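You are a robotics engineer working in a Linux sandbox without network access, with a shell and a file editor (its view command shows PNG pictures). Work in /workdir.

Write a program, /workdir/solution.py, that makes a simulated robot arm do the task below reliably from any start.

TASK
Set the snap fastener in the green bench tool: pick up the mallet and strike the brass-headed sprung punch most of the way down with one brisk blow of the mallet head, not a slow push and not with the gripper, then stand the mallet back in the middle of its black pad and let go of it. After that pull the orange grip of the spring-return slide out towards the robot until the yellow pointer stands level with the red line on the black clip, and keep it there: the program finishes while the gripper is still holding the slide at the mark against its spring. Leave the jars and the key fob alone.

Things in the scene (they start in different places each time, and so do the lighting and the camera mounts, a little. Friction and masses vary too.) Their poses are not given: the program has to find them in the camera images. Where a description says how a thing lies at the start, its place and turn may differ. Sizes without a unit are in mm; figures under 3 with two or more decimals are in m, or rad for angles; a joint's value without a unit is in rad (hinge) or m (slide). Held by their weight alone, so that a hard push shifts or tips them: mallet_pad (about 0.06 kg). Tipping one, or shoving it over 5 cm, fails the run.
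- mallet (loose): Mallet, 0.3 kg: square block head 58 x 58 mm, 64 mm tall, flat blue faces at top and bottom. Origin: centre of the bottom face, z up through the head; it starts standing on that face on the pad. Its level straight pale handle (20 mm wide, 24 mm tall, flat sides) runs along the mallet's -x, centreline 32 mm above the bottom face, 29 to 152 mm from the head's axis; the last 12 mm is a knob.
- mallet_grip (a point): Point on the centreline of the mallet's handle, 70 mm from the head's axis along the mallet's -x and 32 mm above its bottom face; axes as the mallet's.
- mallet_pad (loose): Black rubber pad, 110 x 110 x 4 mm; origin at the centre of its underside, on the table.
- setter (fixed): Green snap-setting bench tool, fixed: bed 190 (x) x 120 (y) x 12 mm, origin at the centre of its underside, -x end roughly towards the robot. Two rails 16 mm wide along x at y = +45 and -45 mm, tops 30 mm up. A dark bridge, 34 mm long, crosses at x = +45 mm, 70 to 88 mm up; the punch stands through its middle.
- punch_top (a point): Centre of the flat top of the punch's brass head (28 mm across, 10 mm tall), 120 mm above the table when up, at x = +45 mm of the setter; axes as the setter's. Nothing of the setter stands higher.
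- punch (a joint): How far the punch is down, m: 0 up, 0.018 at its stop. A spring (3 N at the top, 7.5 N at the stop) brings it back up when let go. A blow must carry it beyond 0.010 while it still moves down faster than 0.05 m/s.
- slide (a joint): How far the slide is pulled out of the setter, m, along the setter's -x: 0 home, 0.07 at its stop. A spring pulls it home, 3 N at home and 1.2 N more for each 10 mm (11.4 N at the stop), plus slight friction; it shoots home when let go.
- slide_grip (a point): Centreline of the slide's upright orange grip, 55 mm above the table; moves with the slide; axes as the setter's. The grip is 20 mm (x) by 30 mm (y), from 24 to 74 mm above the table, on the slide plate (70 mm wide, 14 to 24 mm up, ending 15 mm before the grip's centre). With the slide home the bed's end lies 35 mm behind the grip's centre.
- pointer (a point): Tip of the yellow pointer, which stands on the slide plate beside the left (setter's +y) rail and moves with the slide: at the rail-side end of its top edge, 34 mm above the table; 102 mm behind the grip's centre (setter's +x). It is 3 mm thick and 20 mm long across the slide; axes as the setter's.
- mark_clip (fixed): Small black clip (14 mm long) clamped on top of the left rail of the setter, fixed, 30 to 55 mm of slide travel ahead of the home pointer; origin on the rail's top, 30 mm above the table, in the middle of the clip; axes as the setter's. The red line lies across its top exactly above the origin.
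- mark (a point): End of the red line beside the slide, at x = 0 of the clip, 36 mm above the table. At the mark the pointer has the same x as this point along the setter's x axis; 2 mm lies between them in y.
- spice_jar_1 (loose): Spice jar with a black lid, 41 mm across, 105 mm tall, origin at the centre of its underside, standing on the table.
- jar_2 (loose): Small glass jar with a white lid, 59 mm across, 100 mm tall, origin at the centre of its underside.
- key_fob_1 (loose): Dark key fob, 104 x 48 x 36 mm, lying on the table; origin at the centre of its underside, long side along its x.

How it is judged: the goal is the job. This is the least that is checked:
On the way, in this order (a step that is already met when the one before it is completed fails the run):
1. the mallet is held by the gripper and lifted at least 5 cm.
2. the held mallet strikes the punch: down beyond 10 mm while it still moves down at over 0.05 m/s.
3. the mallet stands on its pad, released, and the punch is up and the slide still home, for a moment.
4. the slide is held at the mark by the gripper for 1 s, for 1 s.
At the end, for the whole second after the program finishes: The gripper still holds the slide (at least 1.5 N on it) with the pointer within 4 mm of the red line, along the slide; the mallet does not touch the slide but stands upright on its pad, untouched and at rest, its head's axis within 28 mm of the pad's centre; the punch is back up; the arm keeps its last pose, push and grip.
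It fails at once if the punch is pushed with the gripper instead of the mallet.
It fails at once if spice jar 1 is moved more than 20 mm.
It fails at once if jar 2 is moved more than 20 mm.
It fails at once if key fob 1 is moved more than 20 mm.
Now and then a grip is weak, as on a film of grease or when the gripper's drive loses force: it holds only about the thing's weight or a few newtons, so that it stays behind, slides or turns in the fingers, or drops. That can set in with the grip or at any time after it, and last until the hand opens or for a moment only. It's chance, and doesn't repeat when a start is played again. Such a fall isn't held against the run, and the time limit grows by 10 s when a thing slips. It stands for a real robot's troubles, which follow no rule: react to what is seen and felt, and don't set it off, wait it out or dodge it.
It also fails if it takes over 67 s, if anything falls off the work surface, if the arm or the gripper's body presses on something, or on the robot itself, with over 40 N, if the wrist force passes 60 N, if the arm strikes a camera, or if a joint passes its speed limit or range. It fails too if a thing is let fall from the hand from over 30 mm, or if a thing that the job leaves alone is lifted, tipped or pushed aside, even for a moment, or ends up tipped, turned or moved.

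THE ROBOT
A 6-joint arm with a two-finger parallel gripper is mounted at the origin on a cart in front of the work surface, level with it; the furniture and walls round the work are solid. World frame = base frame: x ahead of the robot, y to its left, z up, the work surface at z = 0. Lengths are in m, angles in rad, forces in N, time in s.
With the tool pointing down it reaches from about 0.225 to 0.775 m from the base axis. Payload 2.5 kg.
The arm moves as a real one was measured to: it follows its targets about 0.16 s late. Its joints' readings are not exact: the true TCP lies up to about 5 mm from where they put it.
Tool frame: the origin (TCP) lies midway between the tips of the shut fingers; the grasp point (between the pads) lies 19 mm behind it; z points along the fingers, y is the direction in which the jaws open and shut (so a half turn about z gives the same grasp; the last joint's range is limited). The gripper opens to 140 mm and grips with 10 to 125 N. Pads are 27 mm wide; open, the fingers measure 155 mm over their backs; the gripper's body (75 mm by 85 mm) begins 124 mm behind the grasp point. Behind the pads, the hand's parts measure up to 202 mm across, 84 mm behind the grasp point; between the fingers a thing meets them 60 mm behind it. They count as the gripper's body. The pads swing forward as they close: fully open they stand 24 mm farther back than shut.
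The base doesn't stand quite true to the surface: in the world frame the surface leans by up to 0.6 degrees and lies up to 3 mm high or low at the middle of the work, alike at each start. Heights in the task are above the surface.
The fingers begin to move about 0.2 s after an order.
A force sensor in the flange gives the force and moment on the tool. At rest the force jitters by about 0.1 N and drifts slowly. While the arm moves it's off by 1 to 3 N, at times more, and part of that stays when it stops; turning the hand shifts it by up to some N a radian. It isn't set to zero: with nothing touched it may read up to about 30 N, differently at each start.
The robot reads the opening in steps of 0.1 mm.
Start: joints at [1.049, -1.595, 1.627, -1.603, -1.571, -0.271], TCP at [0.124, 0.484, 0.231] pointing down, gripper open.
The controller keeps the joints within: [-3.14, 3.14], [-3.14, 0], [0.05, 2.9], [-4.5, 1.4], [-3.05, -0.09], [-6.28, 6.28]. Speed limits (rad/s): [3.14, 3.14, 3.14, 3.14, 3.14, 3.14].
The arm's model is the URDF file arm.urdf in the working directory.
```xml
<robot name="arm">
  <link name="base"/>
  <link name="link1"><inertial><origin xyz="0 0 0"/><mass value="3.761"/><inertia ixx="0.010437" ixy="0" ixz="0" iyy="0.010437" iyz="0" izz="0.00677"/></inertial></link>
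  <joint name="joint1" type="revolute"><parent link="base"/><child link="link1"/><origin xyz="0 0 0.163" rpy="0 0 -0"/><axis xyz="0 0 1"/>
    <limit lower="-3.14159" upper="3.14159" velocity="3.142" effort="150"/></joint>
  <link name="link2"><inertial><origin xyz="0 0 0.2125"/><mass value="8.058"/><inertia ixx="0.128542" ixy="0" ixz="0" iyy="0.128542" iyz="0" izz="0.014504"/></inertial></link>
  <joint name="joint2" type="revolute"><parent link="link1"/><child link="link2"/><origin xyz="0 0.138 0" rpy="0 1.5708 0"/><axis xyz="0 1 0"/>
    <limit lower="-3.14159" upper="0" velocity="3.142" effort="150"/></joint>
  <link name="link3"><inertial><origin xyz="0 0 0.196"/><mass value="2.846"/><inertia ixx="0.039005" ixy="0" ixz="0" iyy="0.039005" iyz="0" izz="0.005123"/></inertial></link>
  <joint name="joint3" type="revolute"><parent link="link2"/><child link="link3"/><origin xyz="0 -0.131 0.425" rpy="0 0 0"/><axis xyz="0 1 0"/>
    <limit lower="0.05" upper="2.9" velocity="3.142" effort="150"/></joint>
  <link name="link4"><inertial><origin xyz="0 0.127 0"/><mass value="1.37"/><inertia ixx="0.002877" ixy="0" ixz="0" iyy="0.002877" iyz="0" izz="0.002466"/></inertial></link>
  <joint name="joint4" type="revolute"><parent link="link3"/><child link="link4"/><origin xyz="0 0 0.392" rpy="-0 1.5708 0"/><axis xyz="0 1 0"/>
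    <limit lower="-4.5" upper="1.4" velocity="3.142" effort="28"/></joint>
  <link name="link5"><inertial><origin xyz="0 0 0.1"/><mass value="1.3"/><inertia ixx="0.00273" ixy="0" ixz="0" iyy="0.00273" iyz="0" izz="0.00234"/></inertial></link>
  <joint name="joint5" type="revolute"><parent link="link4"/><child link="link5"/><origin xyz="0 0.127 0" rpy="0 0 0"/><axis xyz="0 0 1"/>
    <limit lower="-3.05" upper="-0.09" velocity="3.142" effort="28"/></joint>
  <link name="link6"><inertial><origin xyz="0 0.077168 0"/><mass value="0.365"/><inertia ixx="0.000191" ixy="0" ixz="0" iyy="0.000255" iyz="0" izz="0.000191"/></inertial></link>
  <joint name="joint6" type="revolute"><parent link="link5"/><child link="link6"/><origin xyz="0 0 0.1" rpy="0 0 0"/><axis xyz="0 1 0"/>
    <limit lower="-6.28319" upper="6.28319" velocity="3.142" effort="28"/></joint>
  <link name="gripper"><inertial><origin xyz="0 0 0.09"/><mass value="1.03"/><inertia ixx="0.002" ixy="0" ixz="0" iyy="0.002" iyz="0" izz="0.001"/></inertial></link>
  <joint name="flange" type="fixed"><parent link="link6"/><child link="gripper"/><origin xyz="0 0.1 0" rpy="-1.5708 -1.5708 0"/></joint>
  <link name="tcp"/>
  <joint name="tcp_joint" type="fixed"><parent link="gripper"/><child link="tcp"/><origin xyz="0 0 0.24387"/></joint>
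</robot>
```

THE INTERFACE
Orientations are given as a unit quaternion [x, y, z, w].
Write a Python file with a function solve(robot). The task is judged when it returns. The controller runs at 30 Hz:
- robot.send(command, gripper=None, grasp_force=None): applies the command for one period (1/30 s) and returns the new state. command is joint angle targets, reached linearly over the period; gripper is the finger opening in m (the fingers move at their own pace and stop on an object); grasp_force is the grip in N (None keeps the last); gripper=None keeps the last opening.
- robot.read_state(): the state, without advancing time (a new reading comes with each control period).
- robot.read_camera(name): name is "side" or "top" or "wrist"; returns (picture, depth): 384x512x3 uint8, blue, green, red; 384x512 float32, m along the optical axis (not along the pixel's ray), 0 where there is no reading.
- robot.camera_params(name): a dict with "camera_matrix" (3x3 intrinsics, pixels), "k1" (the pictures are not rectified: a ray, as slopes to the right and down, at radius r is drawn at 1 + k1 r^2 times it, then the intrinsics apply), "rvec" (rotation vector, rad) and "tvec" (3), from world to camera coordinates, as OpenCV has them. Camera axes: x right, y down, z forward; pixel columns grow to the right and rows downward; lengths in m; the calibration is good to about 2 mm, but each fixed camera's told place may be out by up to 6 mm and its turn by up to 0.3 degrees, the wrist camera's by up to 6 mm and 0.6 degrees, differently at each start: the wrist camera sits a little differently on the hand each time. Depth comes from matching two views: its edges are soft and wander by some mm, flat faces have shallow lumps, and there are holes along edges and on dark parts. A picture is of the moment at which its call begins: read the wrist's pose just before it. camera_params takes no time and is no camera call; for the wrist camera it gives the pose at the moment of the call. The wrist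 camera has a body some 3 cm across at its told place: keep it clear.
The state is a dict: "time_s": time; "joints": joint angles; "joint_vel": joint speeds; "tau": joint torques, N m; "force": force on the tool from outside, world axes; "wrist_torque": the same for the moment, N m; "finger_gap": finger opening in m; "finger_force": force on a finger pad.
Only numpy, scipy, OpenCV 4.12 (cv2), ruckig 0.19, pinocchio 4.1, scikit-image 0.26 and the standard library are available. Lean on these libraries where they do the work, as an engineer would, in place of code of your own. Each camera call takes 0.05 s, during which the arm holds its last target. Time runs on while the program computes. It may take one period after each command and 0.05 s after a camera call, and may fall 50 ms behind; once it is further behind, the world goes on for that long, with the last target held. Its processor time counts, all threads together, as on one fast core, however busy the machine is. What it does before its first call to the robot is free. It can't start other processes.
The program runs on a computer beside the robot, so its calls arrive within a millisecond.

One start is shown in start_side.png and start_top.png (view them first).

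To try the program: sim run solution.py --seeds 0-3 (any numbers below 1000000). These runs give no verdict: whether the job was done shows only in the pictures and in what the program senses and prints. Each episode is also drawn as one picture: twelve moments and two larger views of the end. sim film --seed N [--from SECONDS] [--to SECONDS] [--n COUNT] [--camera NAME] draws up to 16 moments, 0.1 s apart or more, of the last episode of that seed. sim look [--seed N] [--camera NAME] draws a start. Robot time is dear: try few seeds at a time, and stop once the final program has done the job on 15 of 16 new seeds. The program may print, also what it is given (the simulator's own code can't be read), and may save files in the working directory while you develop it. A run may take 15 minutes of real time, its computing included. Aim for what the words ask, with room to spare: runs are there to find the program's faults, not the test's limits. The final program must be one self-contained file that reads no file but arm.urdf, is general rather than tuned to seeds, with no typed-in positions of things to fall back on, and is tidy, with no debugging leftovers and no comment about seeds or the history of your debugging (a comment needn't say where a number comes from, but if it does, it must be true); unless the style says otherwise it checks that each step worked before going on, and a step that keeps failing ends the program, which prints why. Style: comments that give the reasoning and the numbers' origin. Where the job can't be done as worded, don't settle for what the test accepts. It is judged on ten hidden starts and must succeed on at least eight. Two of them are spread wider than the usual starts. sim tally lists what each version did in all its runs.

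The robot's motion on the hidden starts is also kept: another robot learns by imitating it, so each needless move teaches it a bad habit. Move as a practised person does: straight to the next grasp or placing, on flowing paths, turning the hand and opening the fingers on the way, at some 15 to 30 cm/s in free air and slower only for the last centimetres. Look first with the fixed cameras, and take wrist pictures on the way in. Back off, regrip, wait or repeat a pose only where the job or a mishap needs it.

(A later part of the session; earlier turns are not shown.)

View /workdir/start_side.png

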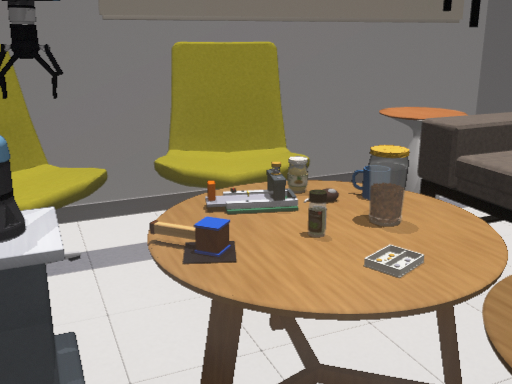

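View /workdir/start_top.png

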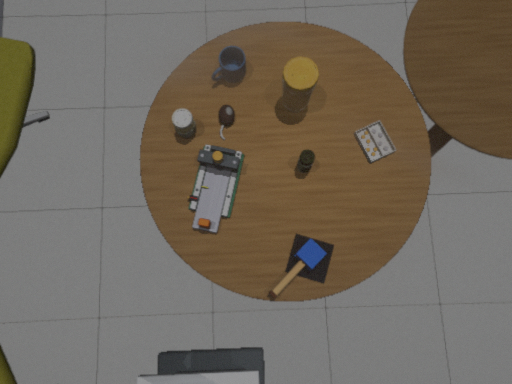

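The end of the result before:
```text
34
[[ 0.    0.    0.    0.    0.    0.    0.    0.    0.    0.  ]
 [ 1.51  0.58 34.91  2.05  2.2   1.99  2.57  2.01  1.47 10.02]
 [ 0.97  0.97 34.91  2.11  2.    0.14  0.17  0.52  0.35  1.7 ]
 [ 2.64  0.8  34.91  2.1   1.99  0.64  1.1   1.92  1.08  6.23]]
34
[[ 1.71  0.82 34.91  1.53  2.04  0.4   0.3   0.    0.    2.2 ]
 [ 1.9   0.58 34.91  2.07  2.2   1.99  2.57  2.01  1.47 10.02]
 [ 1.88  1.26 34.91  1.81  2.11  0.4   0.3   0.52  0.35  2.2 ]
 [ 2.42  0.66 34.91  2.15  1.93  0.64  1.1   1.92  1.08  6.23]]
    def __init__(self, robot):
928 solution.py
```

```bash
cd /workdir; sed -n '1,/^# -* the job/p' solution.py
```

```text
"""Set a snap: strike the punch with the mallet, put the mallet back, hold the slide at its mark.

The top camera gives the layout (to about a centimetre); wrist pictures taken on the way in give
the millimetres. Units are m, rad, N and s.

The "hand" frame is the tool frame turned half round its x axis: origin at the TCP, z up the
fingers, x towards the wrist camera, jaws along y. A pose is [x, y, z, yaw, pitch, roll] of that
frame, so a hand that points straight down has zero pitch and roll.
"""
import cv2
import numpy as np
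import pinocchio as pin
import ruckig
from scipy import ndimage, optimize

cv2.setNumThreads(1)  # the time of all threads is charged, so more of them gain nothing

# Sizes from the task description.
DT = 1 / 30
HEAD_SIDE, HEAD_HEIGHT = 0.058, 0.064
HANDLE_HEIGHT, HANDLE_END = 0.032, 0.152
PAD_SIDE, PAD_HEIGHT = 0.110, 0.004
PUNCH_HEIGHT = 0.120
GRIP_HEIGHT, GRIP_TOP = 0.055, 0.074
GRIP_TO_PUNCH = 0.175    # slide home: 35 mm to the bed's end, 95 to its centre, 45 to the punch
GRIP_TO_POINTER = 0.102
POINTER_HEIGHT = 0.029   # middle of the blade, which stands from 24 to 34 mm
MARK_HEIGHT = 0.036
TIP_TO_GRASP = 0.019

# Choices.
LEVER = 0.065        # head's axis to the fingers: near the head, for little moment on the pads
OPENING = 0.046      # 13 mm each side of handle or grip, and narrow enough for a crowded table
MALLET_FORCE = 90    # the pads must resist about 0.5 N m in the blow
SLIDE_FORCE = 40     # several times the spring's 11.4 N
SPEED = 0.25         # in free air
TURN_RADIUS = 0.17   # a turn counts as this much path per radian: 1.5 rad/s at SPEED
BLOW_DEPTH = 0.0155  # well beyond the 10 mm that are needed, short of the stop at 18 mm
BACKSWING = 0.050    # from the mallet's face to the punch when the blow starts
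BLOW_SHORTFALL = 0.004  # the lagging arm was measured to turn back this far short of its target
ATTEMPTS = 5         # for the mallet, and again for the slide

UP = np.array([0.0, 0.0, 1.0])
LIFT = np.array([0.0, 0.0, 1.0, 0.0, 0.0, 0.0])
FLIP = pin.SE3(np.diag([1.0, -1.0, -1.0]), np.zeros(3))
# The mallet in the hand frame when it is held properly; its head is then under the camera.
PROPER_HOLD = pin.SE3(np.eye(3), np.array([LEVER, 0.0, TIP_TO_GRASP - HANDLE_HEIGHT]))
# Lowest points of the hand: fingertips, knuckles (measured with the wrist camera's depth), body.
FINGER_POINTS = np.array([[0, y, 0] for y in (-0.03, 0, 0.03)] + [[0, y, 0.045] for y in (-0.055, 0.055)])
HAND_POINTS = np.r_[FINGER_POINTS, [[x, y, 0.14] for x in (-0.04, 0.04) for y in (-0.045, 0, 0.045)]]
# Lowest points of the mallet in its own frame: bottom face and underside of the handle.
MALLET_POINTS = np.array([[x, y, 0] for x in (-0.029, 0, 0.029) for y in (-0.029, 0, 0.029)]
                         + [[-x, 0, 0.018] for x in np.linspace(0.05, HANDLE_END, 5)])

MODEL = pin.buildModelFromUrdf("arm.urdf")
DATA = MODEL.createData()
TCP = MODEL.getFrameId("tcp")


class Failure(Exception):
    """The job cannot go on."""


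class Mishap(Exception):
    """A step went wrong and may be tried again."""


# ---------------------------------------------------------------- geometry

def wrap(angle):
    return (angle + np.pi) % (2 * np.pi) - np.pi


def heading(yaw):
    return np.array([np.cos(yaw), np.sin(yaw), 0.0])


def frame(position, yaw, pitch=0.0, roll=0.0):
    return pin.SE3(pin.rpy.rpyToMatrix(roll, pitch, yaw), np.array(position, float))


def pose_of(placement):
    return np.r_[placement.translation, pin.rpy.matrixToRpy(placement.rotation)[::-1]]


def transform(placement, points):
    return points @ placement.rotation.T + placement.translation


def separation(a, b):
    """Distance and angle between two frames."""
    change = a.actInv(b)
    return np.linalg.norm(change.translation), np.linalg.norm(pin.log3(change.rotation))


def tilt(placement):
    return np.arccos(min(placement.rotation[2, 2], 1.0))


def hand_frame(joints):
    pin.framesForwardKinematics(MODEL, DATA, joints)
    return DATA.oMf[TCP] * FLIP


def joints_for(pose, joints):
    """Newton's method from the last target, which is never more than a few centimetres off."""
    goal = frame(pose[:3], *pose[3:]) * FLIP
    for _ in range(10):
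        error = pin.log6((hand_frame(joints) * FLIP).actInv(goal)).vector
        if np.linalg.norm(error) < 1e-6:
            if np.all((joints > MODEL.lowerPositionLimit) & (joints < MODEL.upperPositionLimit)):
                return joints
            break
        joints = joints + np.linalg.solve(pin.computeFrameJacobian(MODEL, DATA, joints, TCP), error)
    raise Failure(f"the pose {pose.round(3)} is out of reach")


# ---------------------------------------------------------------- motion

class Stroke:
    """A straight, jerk-limited change of pose from rest to rest."""

    def __init__(self, change, speed=SPEED, acceleration=0.9, jerk=6.0):
        self.change = change
        turns = change[3:] * [TURN_RADIUS, 0.5, 0.5]  # leaning swings the whole wrist about the TCP
        length = max(np.linalg.norm(change[:3]), np.linalg.norm(turns), 1e-5)
        limits = ruckig.InputParameter(1)
        limits.current_position, limits.target_position = [0.0], [length]
        limits.max_velocity, limits.max_acceleration, limits.max_jerk = [speed], [acceleration], [jerk]
        profile = ruckig.Trajectory(1)
        ruckig.Ruckig(1).calculate(limits, profile)
        self.duration = profile.duration
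        self.times = np.linspace(0, self.duration, 10 + int(60 * self.duration))
        self.shares = np.array([profile.at_time(t)[0][0] for t in self.times]) / length

    def at(self, time):
        return self.change * np.interp(time, self.times, self.shares)

    def time_to_climb(self, height):
        """Time needed for the first (or, being symmetric, the last) `height` of the stroke."""
        return np.interp(height, self.shares * abs(self.change[2]), self.times, left=-np.inf)


class Arm:
    """Plays a sum of strokes. Overlapping strokes round off the corners of a path, and a
    correction from a picture is one more stroke, added without stopping."""

    def __init__(self, robot):
        self.robot = robot
        self.state = robot.read_state()
        self.joints = self.state["joints"]
        self.origin = pose_of(self.hand)
        self.strokes = []
        self.clock = 0.0
        self.opening = self.force = None
        self.watch_grip = False

    @property
    def hand(self):
        return hand_frame(self.state["joints"])

    @property
    def goal(self):
        return self.origin + sum(stroke.change for _, stroke in self.strokes)

    @property
    def target(self):
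        return self.origin + sum(stroke.at(self.clock - start) for start, stroke in self.strokes)

    @property
    def time_left(self):
        return max((start + stroke.duration for start, stroke in self.strokes), default=0) - self.clock

    def add(self, stroke, delay=0.0):
        if self.time_left <= 0:
            self.origin, self.strokes = self.goal, []
        self.strokes.append((self.clock + delay, stroke))

    def change_to(self, pose):
        change = pose - self.goal
        change[3:] = wrap(change[3:])
        return change

    def steer(self, pose):
        """Bend the path under way so that it ends at `pose`."""
        self.add(Stroke(self.change_to(pose), 0.15, 0.6, 4.0))

    def brake(self):
        """Give up the planned strokes, slowing down along them, and come to rest."""
        self.watch_grip = False
        for pace in (0.8, 0.6, 0.4, 0.2):
            self.step(pace)
        self.stay_at(self.target)
        self.finish()

    def stay_at(self, pose):
        self.origin, self.strokes = pose, []

    def fingers(self, opening, force=None):
        self.opening, self.force = opening, force

    def step(self, pace=1.0):
        # The 0.05 s of a camera call is made up at once, which keeps the lagging arm's speed even.
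        missed = self.robot.read_state()["time_s"] - self.state["time_s"]
        self.clock += pace * (DT + min(missed, 0.05))
        self.joints = joints_for(self.target, self.joints)
        self.state = self.robot.send(self.joints, self.opening, self.force)
        if self.watch_grip and not self.firm():
            raise Mishap("the grip gave way")

    def wait(self, duration):
        for _ in range(round(duration / DT)):
            self.step()

    def finish(self, settle=0.25):
        """Play out the strokes and let the arm, 0.16 s behind its targets, catch up."""
        self.wait(max(self.time_left, 0) + settle)

    def approach(self, distance):
        """Play on until the hand is within `distance` of its goal."""
        while np.linalg.norm(self.hand.translation - self.goal[:3]) > distance and self.time_left > -0.3:
            self.step()

    def climb(self, height):
        """Play on until the hand has risen by `height`."""
        level = self.hand.translation[2] + height
        while self.hand.translation[2] < level and self.time_left > 0:
            self.step()

    def feel_down(self, depth):
        """Carry the descent on by up to `depth`; true once the load rests on something. The contact
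        is stiff (23 N/mm measured on the pad) and the arm lags, so this goes at only 5 mm/s."""
        self.approach(0.012)
        free = self.state["force"][2]
        self.add(Stroke(-depth * LIFT, 0.005), max(self.time_left, 0))
        while self.time_left > 0:
            self.step()
            if self.state["force"][2] - free > 4.5:  # above the sensor's error in motion
                self.stay_at(self.target + (self.hand.translation[2] - self.target[2]) * LIFT)
                return True
        return False

    def close(self, force):
        """Shut the fingers and from then on watch the grip at every step."""
        self.fingers(0.0, force)
        for _ in range(20):
            self.step()
            if self.firm():
                break
        self.wait(0.07)
        self.watch_grip = True
        if not self.firm():
            raise Mishap("the fingers got no firm grip")

    def occupied(self):
        # Handle and grip are 20 mm thick; squeezing takes up to 4 mm off the reading.
        return 0.012 < self.state["finger_gap"] < 0.03

    def firm(self):
        return self.occupied() and self.state["finger_force"] > 0.5 * self.force

    def release(self):
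        self.watch_grip = False
        self.fingers(OPENING, self.force)
        for _ in range(60):
            self.step()
            if self.state["finger_gap"] > OPENING - 0.01:
                return
        raise Failure("the fingers do not open")


# ---------------------------------------------------------------- vision

class View:
    """One picture with its depth, and the camera that took it."""

    def __init__(self, robot, name, mount_error=None):
        self.hand = hand_frame(robot.read_state()["joints"])
        params = robot.camera_params(name)
        self.picture, self.depth = robot.read_camera(name)
        self.matrix, self.k1 = params["camera_matrix"], params["k1"]
        self.camera = pin.SE3(cv2.Rodrigues(params["rvec"])[0], np.ravel(params["tvec"])).inverse()
        if mount_error is not None:
            self.camera = self.hand * mount_error * self.hand.actInv(self.camera)

    def rays(self, pixels):
        slopes = cv2.undistortPoints(np.array(pixels, float).reshape(-1, 1, 2), self.matrix,
                                     np.array([self.k1, 0, 0, 0]))[:, 0]
        return np.c_[slopes, np.ones(len(slopes))] @ self.camera.rotation.T

    def on_plane(self, pixels, point, normal=UP):
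        rays, eye = self.rays(pixels), self.camera.translation
        return eye + rays * ((point - eye) @ normal / (rays @ normal))[:, None]

    def cloud(self, mask=True, stride=1):
        """World points of the masked pixels that have a depth, and those pixels."""
        pixels = np.argwhere(((self.depth > 0) & mask)[::stride, ::stride])[:, ::-1] * stride
        if len(pixels) == 0:
            return np.empty((0, 3)), pixels
        depths = self.depth[pixels[:, 1], pixels[:, 0], None]
        return self.camera.translation + self.rays(pixels) * depths, pixels

    def project(self, points):
        local = transform(self.camera.inverse(), points)
        slopes = local[..., :2] / local[..., 2:]
        slopes = slopes * (1 + self.k1 * np.sum(slopes ** 2, axis=-1, keepdims=True))
        return slopes * self.matrix.diagonal()[:2] + self.matrix[:2, 2]

    def plan(self, placement, xs, ys):
        """The picture redrawn to scale on the xy plane of a frame, indexed [x, y]."""
        grid = np.stack(np.broadcast_arrays(xs[:, None], ys, 0.0), axis=-1)
        pixels = self.project(transform(placement, grid)).astype(np.float32)
        return cv2.remap(self.picture, pixels, None, cv2.INTER_LINEAR, borderValue=(255, 255, 255))

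    def blank_fingers(self):
        """Whiten the part of a wrist picture that shows the fingers, which are as black as the pad."""
        row = int(self.project(self.hand.act(np.array([0.015, 0.0, 0.0])))[1])
        self.picture = np.r_[self.picture[:row], np.full_like(self.picture[row:], 255)]


def colour_mask(picture, low, high):
    return cv2.inRange(cv2.cvtColor(picture, cv2.COLOR_BGR2HSV), low, high)


def blue_mask(picture):
    return colour_mask(picture, (88, 90, 50), (128, 255, 255))


def warm_mask(picture):
    """Orange, brass and wood: their hues overlap, but all stand out from grey and black."""
    return colour_mask(picture, (0, 90, 60), (38, 255, 255))


def blobs(mask, smallest, largest=np.inf):
    _, labels, stats, _ = cv2.connectedComponentsWithStats(mask.astype(np.uint8))
    areas = stats[:, cv2.CC_STAT_AREA]
    return [labels == i for i in np.argsort(-areas) if i and smallest <= areas[i] <= largest]


def pixels_of(mask):
    return cv2.findNonZero(mask.astype(np.uint8))[:, 0]


def fit_table(points, centre):
    """Height of the table at `centre`, and each point's height above the table's plane."""
    terms = np.c_[points[:, :2] - centre[:2], np.ones(len(points))]
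    plane = np.zeros(3)
    for band in (0.02, 0.008, 0.004, 0.002):
        near = abs(points[:, 2] - terms @ plane) < band
        if near.sum() < 100:
            raise Failure("the table is not in view")
        plane = np.linalg.lstsq(terms[near], points[near, 2], rcond=None)[0]
    return plane[2], points[:, 2] - terms @ plane


def table_height(view, centre):
    return fit_table(view.cloud(stride=5)[0], centre)[0]


def find_mount_error(view, gap):
    """Correction to the wrist camera's told pose, in the hand frame, from where the tips of the
    fully open fingers appear in its picture."""
    brightness = cv2.GaussianBlur(view.picture.max(axis=2).astype(np.float32), (0, 0), 0.7)
    true, seen = [], []
    for side in (1, -1):
        # Open tips stand 24 mm behind the TCP; 11 mm is where the pictures show their near edge.
        corner = np.array([0.011, side * gap / 2, 0.024])
        inner = corner + np.linspace(0.003, 0.02, 10)[:, None] * [-1, 0, 0]
        front = corner + np.linspace(0.001, 0.005, 10)[:, None] * [0, side, 0]
        outward = np.repeat([[0, -side, 0], [1, 0, 0]], 10, axis=0) * 0.0008
        outside, inside = (view.project(transform(view.hand, np.r_[inner, front] + sign * outward))
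                           for sign in (1, -1))
        # Slide the two edges over the picture until both have the dark finger on their inside.
        shift = np.zeros(2)
        for steps in (np.arange(-18, 19), np.linspace(-1, 1, 21)):
            shifts = shift + np.dstack(np.meshgrid(steps, steps)).reshape(-1, 1, 2)
            light, dark = (ndimage.map_coordinates(brightness, (edge + shifts).T[::-1], order=1)
                           for edge in (outside, inside))
            contrast = np.sqrt(np.maximum(light - dark, 0)).mean(axis=0)
            shift = shifts[contrast.argmax(), 0]
        tip = view.hand.act(corner)
        true.append(corner)
        seen.append(view.hand.actInv(view.on_plane(view.project(tip) + shift, tip)[0]))
    # The tips' apparent spacing gives the camera's height, their skew its turn.
    eye, span = view.hand.actInv(view.camera.translation), seen[0] - seen[1]
    middle = eye + (np.mean(seen, axis=0) - eye) * gap / np.linalg.norm(span)
    error = frame(np.mean(true, axis=0), 0.0) * frame(middle, np.arctan2(-span[0], span[1])).inverse()
    distance, angle = separation(error, pin.SE3.Identity())
    if distance > 0.012 or angle > 0.02:  # far beyond the mount's stated 6 mm and 0.6 degrees
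        print("fingertips not made out; using the wrist camera's told pose")
        return pin.SE3.Identity()
    return error


def fit_face(view, blob):
    """A blob as a flat rectangle in space: its misfit to the head's square, corners and normal."""
    points, _ = view.cloud(cv2.erode(blob, np.ones((13, 13))) > 0, 2)  # depth's edges are soft
    if len(points) < 40:
        return np.inf, None, None
    inliers = points
    for _ in range(3):
        centre = inliers.mean(axis=0)
        axes = np.linalg.svd(inliers - centre, full_matrices=False)[2]
        off_plane = abs((points - centre) @ axes[2])
        inliers = points[off_plane <= 3 * np.median(off_plane)]
    normal = axes[2] * np.sign(axes[2] @ (view.camera.translation - centre))
    outline = cv2.findContours(blob, cv2.RETR_EXTERNAL, cv2.CHAIN_APPROX_NONE)[0][0]
    flat = (view.on_plane(outline, centre, normal) - centre) @ axes[:2].T
    rectangle = cv2.minAreaRect((1000 * flat).astype(np.float32))
    misfit = max(abs(np.array(rectangle[1]) / 1000 - HEAD_SIDE))
    return misfit, centre + cv2.boxPoints(rectangle) @ axes[:2] / 1000, normal


def find_head(view, expected):
    """The mallet's frame from its upper blue face in a wrist picture, or None. Of the square's
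    four directions the one nearest to the `expected` frame's x is taken."""
    blueness = cv2.subtract(view.picture[..., 0], view.picture[..., 2]) & blue_mask(view.picture)
    if not blueness.any():
        return None
    level = np.percentile(blueness[blueness > 0], 90)
    # Glare spreads a faint blue round the face and shadows dim part of it, so the cut is tried
    # at several levels until it gives the right square.
    faces = [(np.inf, None, None)]
    for share in (0.55, 0.3, 0.75):
        mask = cv2.morphologyEx(np.uint8(blueness > share * level), cv2.MORPH_OPEN, np.ones((7, 7)))
        faces += [fit_face(view, np.uint8(blob)) for blob in blobs(mask, 900)]
        misfit, corners, normal = min(faces, key=lambda face: face[0])
        if misfit < 0.003:
            break
    if misfit > 0.008:
        return None
    x = max(corners - np.roll(corners, 1, axis=0), key=lambda edge: edge @ expected.rotation[:, 0])
    x /= np.linalg.norm(x)
    return pin.SE3(np.c_[x, np.cross(normal, x), normal], corners.mean(axis=0) - HEAD_HEIGHT * normal)


def fit_profile(view):
    """How the mallet sits in the hand when its blue face is edge-on or partly out of the picture,
    or None. Its upper outline is fitted to the depth seen midway between the jaws."""
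    points = transform(view.hand.inverse(), view.cloud(view.depth < 0.3, 4)[0])
    points = points[(abs(points[:, 1]) < 0.005) & (points[:, 2] < 0.09)]
    if len(points) < 60:
        return None
    # Centres and half lengths in the mallet's x and z: handle's top, head's back, head's top.
    centres = [[-0.0905, 0.044], [-0.029, 0.054], [0, 0.064]]
    halves = [[0.0615, 0], [0, 0.01], [0.029, 0]]

    def hold(lever, height, pitch):
        return frame(TIP_TO_GRASP * UP, 0.0, pitch) * frame([lever, 0, -height], 0.0)

    def distances(values):
        side = transform(hold(*values).inverse(), points)[:, None, ::2]
        return np.linalg.norm(np.maximum(abs(side - centres) - halves, 0), axis=2).min(axis=1)

    guesses = [(lever, HANDLE_HEIGHT, pitch)
               for lever in (0.065, 0.085, 0.11) for pitch in np.arange(-0.2, 1.7, 0.2)]
    guess = min(guesses, key=lambda values: np.minimum(distances(values), 0.02).sum())
    fit = optimize.least_squares(distances, guess, loss="cauchy", f_scale=0.002, x_scale=[1, 1, 20], max_nfev=30)
    return hold(*fit.x) if np.percentile(fit.fun, 70) < 0.002 else None


def turn_to_handle(view, head):
    """The quarter turn of `head` that has the handle along its -x."""
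    points, _ = view.cloud(stride=3)

    def on_handle(mallet):
        offsets = transform(mallet.inverse(), points) - [-0.095, 0, HANDLE_HEIGHT + 0.01]
        return np.all(abs(offsets) < [0.055, 0.012, 0.008], axis=1).sum()

    return max((head * frame([0, 0, 0], quarter * np.pi / 2) for quarter in range(4)), key=on_handle)


def choose_hold(view, mallet, known):
    """A hold on a fallen mallet that keeps the open hand off the things round it, seen in the
    picture or `known` as points: the proper one if possible, else shallower or shifted."""
    fingers = cv2.dilate(np.uint8((view.depth > 0) & (view.depth < 0.245)), np.ones((13, 13)))
    points = transform(mallet.inverse(), np.r_[view.cloud(fingers == 0, 3)[0], known])
    x, y, _ = points.T
    points = points[(np.maximum(abs(x), abs(y)) > 0.036) & (abs(y) > 0.019)]  # not the mallet itself
    for back in (0, -0.012, 0.02, 0.045):
        for higher in (0, 0.008, 0.016):
            hold = frame(PROPER_HOLD.translation + [back, 0, -higher], 0.0)
            x, y, z = transform(hold, points).T
            in_the_way = (abs(x) < 0.018) & (((abs(y) < 0.04) & (z > -0.004)) | ((abs(y) < 0.063) & (z > 0.04)))
            if in_the_way.sum() < 5:  # a few stray points are depth noise
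                return hold
    raise Failure("the mallet lies where the fingers cannot get at its handle")


def find_handle(points, heights, head):
    """The best narrow ridge at handle height that runs out from `head`: its score, the mallet's yaw."""
    offsets = (points - head)[(heights > 0.025) & (heights < 0.06), :2]
    radii = np.linalg.norm(offsets, axis=1)
    offsets = offsets[(radii > 0.045) & (radii < HANDLE_END)]
    yaws = np.radians(np.arange(-180, 180, 2))
    behind = offsets @ [np.cos(yaws), np.sin(yaws)] < 0
    aside = abs(offsets @ [-np.sin(yaws), np.cos(yaws)])
    ridge, flanks = behind & (aside < 0.011), behind & (aside > 0.016) & (aside < 0.03)
    scores = ridge.sum(axis=0) - flanks.sum(axis=0)
    return scores.max(), yaws[scores.argmax()]


def find_pad(view, near):
    """Centre of the square that covers most black and least wood close to `near`, or None."""
    cell = 0.002
    steps = np.arange(-60, 61) * cell
    plan = view.plan(frame(near, 0.0), steps, steps)
    wood, brightness = warm_mask(plan) > 0, plan.max(axis=2)
    black = ~wood & (brightness < 0.65 * np.median(brightness))
    evidence = black.astype(np.float32) - wood
    x, y = np.meshgrid(steps[20:-20], steps[20:-20], indexing="ij")
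    scores = []
    for yaw in np.radians(np.arange(0, 90, 5)):
        extent = np.maximum(abs(x * np.cos(yaw) + y * np.sin(yaw)), abs(y * np.cos(yaw) - x * np.sin(yaw)))
        scores.append(cv2.matchTemplate(evidence, (extent < PAD_SIDE / 2).astype(np.float32), cv2.TM_CCORR))
    if np.max(scores) * cell ** 2 < 0.2 * PAD_SIDE ** 2:  # the mallet hides about half of it
        return None
    _, i, j = np.unravel_index(np.argmax(scores), np.shape(scores))
    return near + np.array([i - 20, j - 20, 0]) * cell


def find_stripe(view, slide, height, x_range, y_range, tint):
    """x in the `slide` frame of a thin coloured stripe that lies across the slide, or None."""
    cell = 0.0005
    xs, ys = np.arange(*x_range, cell), np.arange(*y_range, cell)
    plan = view.plan(slide * frame(height * UP, 0.0), xs, ys).astype(np.float32)
    strength = tint(*cv2.split(plan)) / (plan.max(axis=2) + 20)  # a ratio: the hand casts shadows
    strength = cv2.blur(np.maximum(strength, 0), (24, 1))
    # Only what is narrow along x counts, which leaves out the wood beside the setter.
    ridge = cv2.morphologyEx(strength, cv2.MORPH_TOPHAT, np.ones((25, 1)))
    i, j = np.unravel_index(ridge.argmax(), ridge.shape)
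    if ridge[i, j] < 0.12:
        return None
    weights = np.maximum(ridge[:, j] - 0.4 * ridge[i, j], 0) * (abs(xs - xs[i]) < 0.007)
    return np.average(xs, weights=weights)


def find_pointer(view, slide):
    return find_stripe(view, slide, POINTER_HEIGHT, (0.02, 0.125), (0.005, 0.04),
                       lambda b, g, r: np.minimum(g, r) - b)


def find_mark(view, slide):
    return find_stripe(view, slide, MARK_HEIGHT, (0.02, 0.1), (0.025, 0.065),
                       lambda b, g, r: r - g - abs(g - b))


class Scene:
    """The layout as the top camera sees it, with a height map for planning paths.

    Things are told apart by colour and depth, but placed by cutting the pixels' rays at their
    known heights, as this camera's depth is off by up to a centimetre."""

    CELL, SIZE = 0.005, 400  # the map covers 1 m all round the base

    def __init__(self, view):
        points, pixels = view.cloud(view.depth < 1.25 * view.camera.translation[2])
        near = (points[:, 0] > 0.2) & (np.hypot(*points[:, :2].T) < 0.98) & (points[:, 2] > -0.04)
        points, pixels = points[near], pixels[near]
        _, heights = fit_table(points, np.zeros(2))
        relief = np.zeros(view.depth.shape)
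        relief[pixels[:, 1], pixels[:, 0]] = heights
        raised = (relief > 0.02) | (view.depth == 0)

        def tops(mask, area, height):
            """Centres of the blobs of roughly this area that stand roughly this high."""
            size = area * (view.matrix[0, 0] / (view.camera.translation[2] - height)) ** 2
            return [view.on_plane(pixels_of(blob), height * UP).mean(axis=0) * [1, 1, 0]
                    for blob in blobs((mask > 0) & raised, 0.4 * size, 2.2 * size)
                    if abs(np.percentile(relief[blob], 75) - height) < 0.022]

        blue = cv2.morphologyEx(blue_mask(view.picture), cv2.MORPH_OPEN, np.ones((3, 3)))
        heads = [(*find_handle(points, heights, head), head)
                 for head in tops(blue, HEAD_SIDE ** 2, PAD_HEIGHT + HEAD_HEIGHT)]
        score, yaw, head = max(heads, key=lambda found: found[0], default=(0, 0, 0))
        if score < 80:  # the handle covers some 300 pixels; other blue things have none
            raise Failure("the mallet is not to be seen")
        self.mallet = frame(head + PAD_HEIGHT * UP, yaw)
        self.pad = find_pad(view, self.mallet.translation)
        if self.pad is None:
            raise Failure("the black pad is not to be seen")

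        warm = warm_mask(view.picture)
        punches = tops(warm, np.pi * 0.014 ** 2, PUNCH_HEIGHT)
        pairs = [(abs(np.linalg.norm(punch - grip) - GRIP_TO_PUNCH), grip, punch)
                 for grip in tops(warm, 0.022 * 0.032, GRIP_TOP) for punch in punches]
        misfit, self.grip, self.punch = min(pairs, key=lambda pair: pair[0], default=(np.inf, 0, 0))
        if misfit > 0.015:
            raise Failure("the setter's grip and punch are not to be seen")
        self.setter_yaw = np.arctan2(*(self.punch - self.grip)[1::-1])

        x, y, _ = transform(self.mallet.inverse(), points).T
        of_mallet = (np.maximum(abs(x), abs(y)) < 0.048) | ((x < 0) & (x > -0.165) & (abs(y) < 0.022))
        solid = (heights > 0.016) & ~of_mallet
        self.tall_points = np.c_[points[:, :2], heights][solid & (heights > 0.05)]
        self.heights = np.zeros((self.SIZE, self.SIZE), np.float32)
        np.maximum.at(self.heights, self.cells(points[solid]), heights[solid])
        # Widened by 20 mm for the camera's error and for what it cannot see behind things.
        self.roof = cv2.dilate(self.heights, cv2.getStructuringElement(cv2.MORPH_ELLIPSE, (9, 9)))
        self.registered = False

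    def cells(self, points):
        index = np.clip(np.round(points[..., :2] / self.CELL).astype(int) + self.SIZE // 2, 0, self.SIZE - 1)
        return index[..., 0], index[..., 1]

    def register(self, mallet):
        """The top camera's error is much the same all over the table, so the shift that the
        wrist camera finds for the still untouched mallet also holds for everything else."""
        if not self.registered:
            shift = (mallet.act(HEAD_HEIGHT * UP) - self.mallet.translation) * [1, 1, 0]
            self.pad, self.grip, self.punch = self.pad + shift, self.grip + shift, self.punch + shift
            self.tall_points += shift
            self.registered = True

    def lowest_safe(self, pose, body):
        """Lowest z of the hand at which its `body` points pass 20 mm above the things below."""
        points = transform(frame(pose[:3] * [1, 1, 0], *pose[3:]), body)
        return np.max(self.roof[self.cells(points)] + 0.02 - points[:, 2])

    def parking_yaw(self):
        """Yaw for the mallet on its pad. Parallel to the slide the handle is out of the slide's
        way and the hand is part-way round to its next grasp; it departs from that to make room."""
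        taken = self.heights > 0
        lane = np.mgrid[-0.1:0:0.004, -0.04:0.04:0.004, 0:1].reshape(3, -1).T  # slide and fingers
        taken[self.cells(transform(frame(self.grip, self.setter_yaw), lane))] = True
        room = cv2.distanceTransform((~taken).astype(np.uint8), cv2.DIST_L2, 3) * self.CELL
        body = np.r_[MALLET_POINTS, transform(PROPER_HOLD.inverse(), FINGER_POINTS)]

        def cost(turn):
            gaps = room[self.cells(transform(frame(self.pad, self.setter_yaw + turn), body))]
            return abs(turn) + 50 * np.maximum(0.04 - gaps, 0).sum()

        return self.setter_yaw + min(np.radians(np.arange(-100, 101, 5)), key=cost)


# ---------------------------------------------------------------- the job
```

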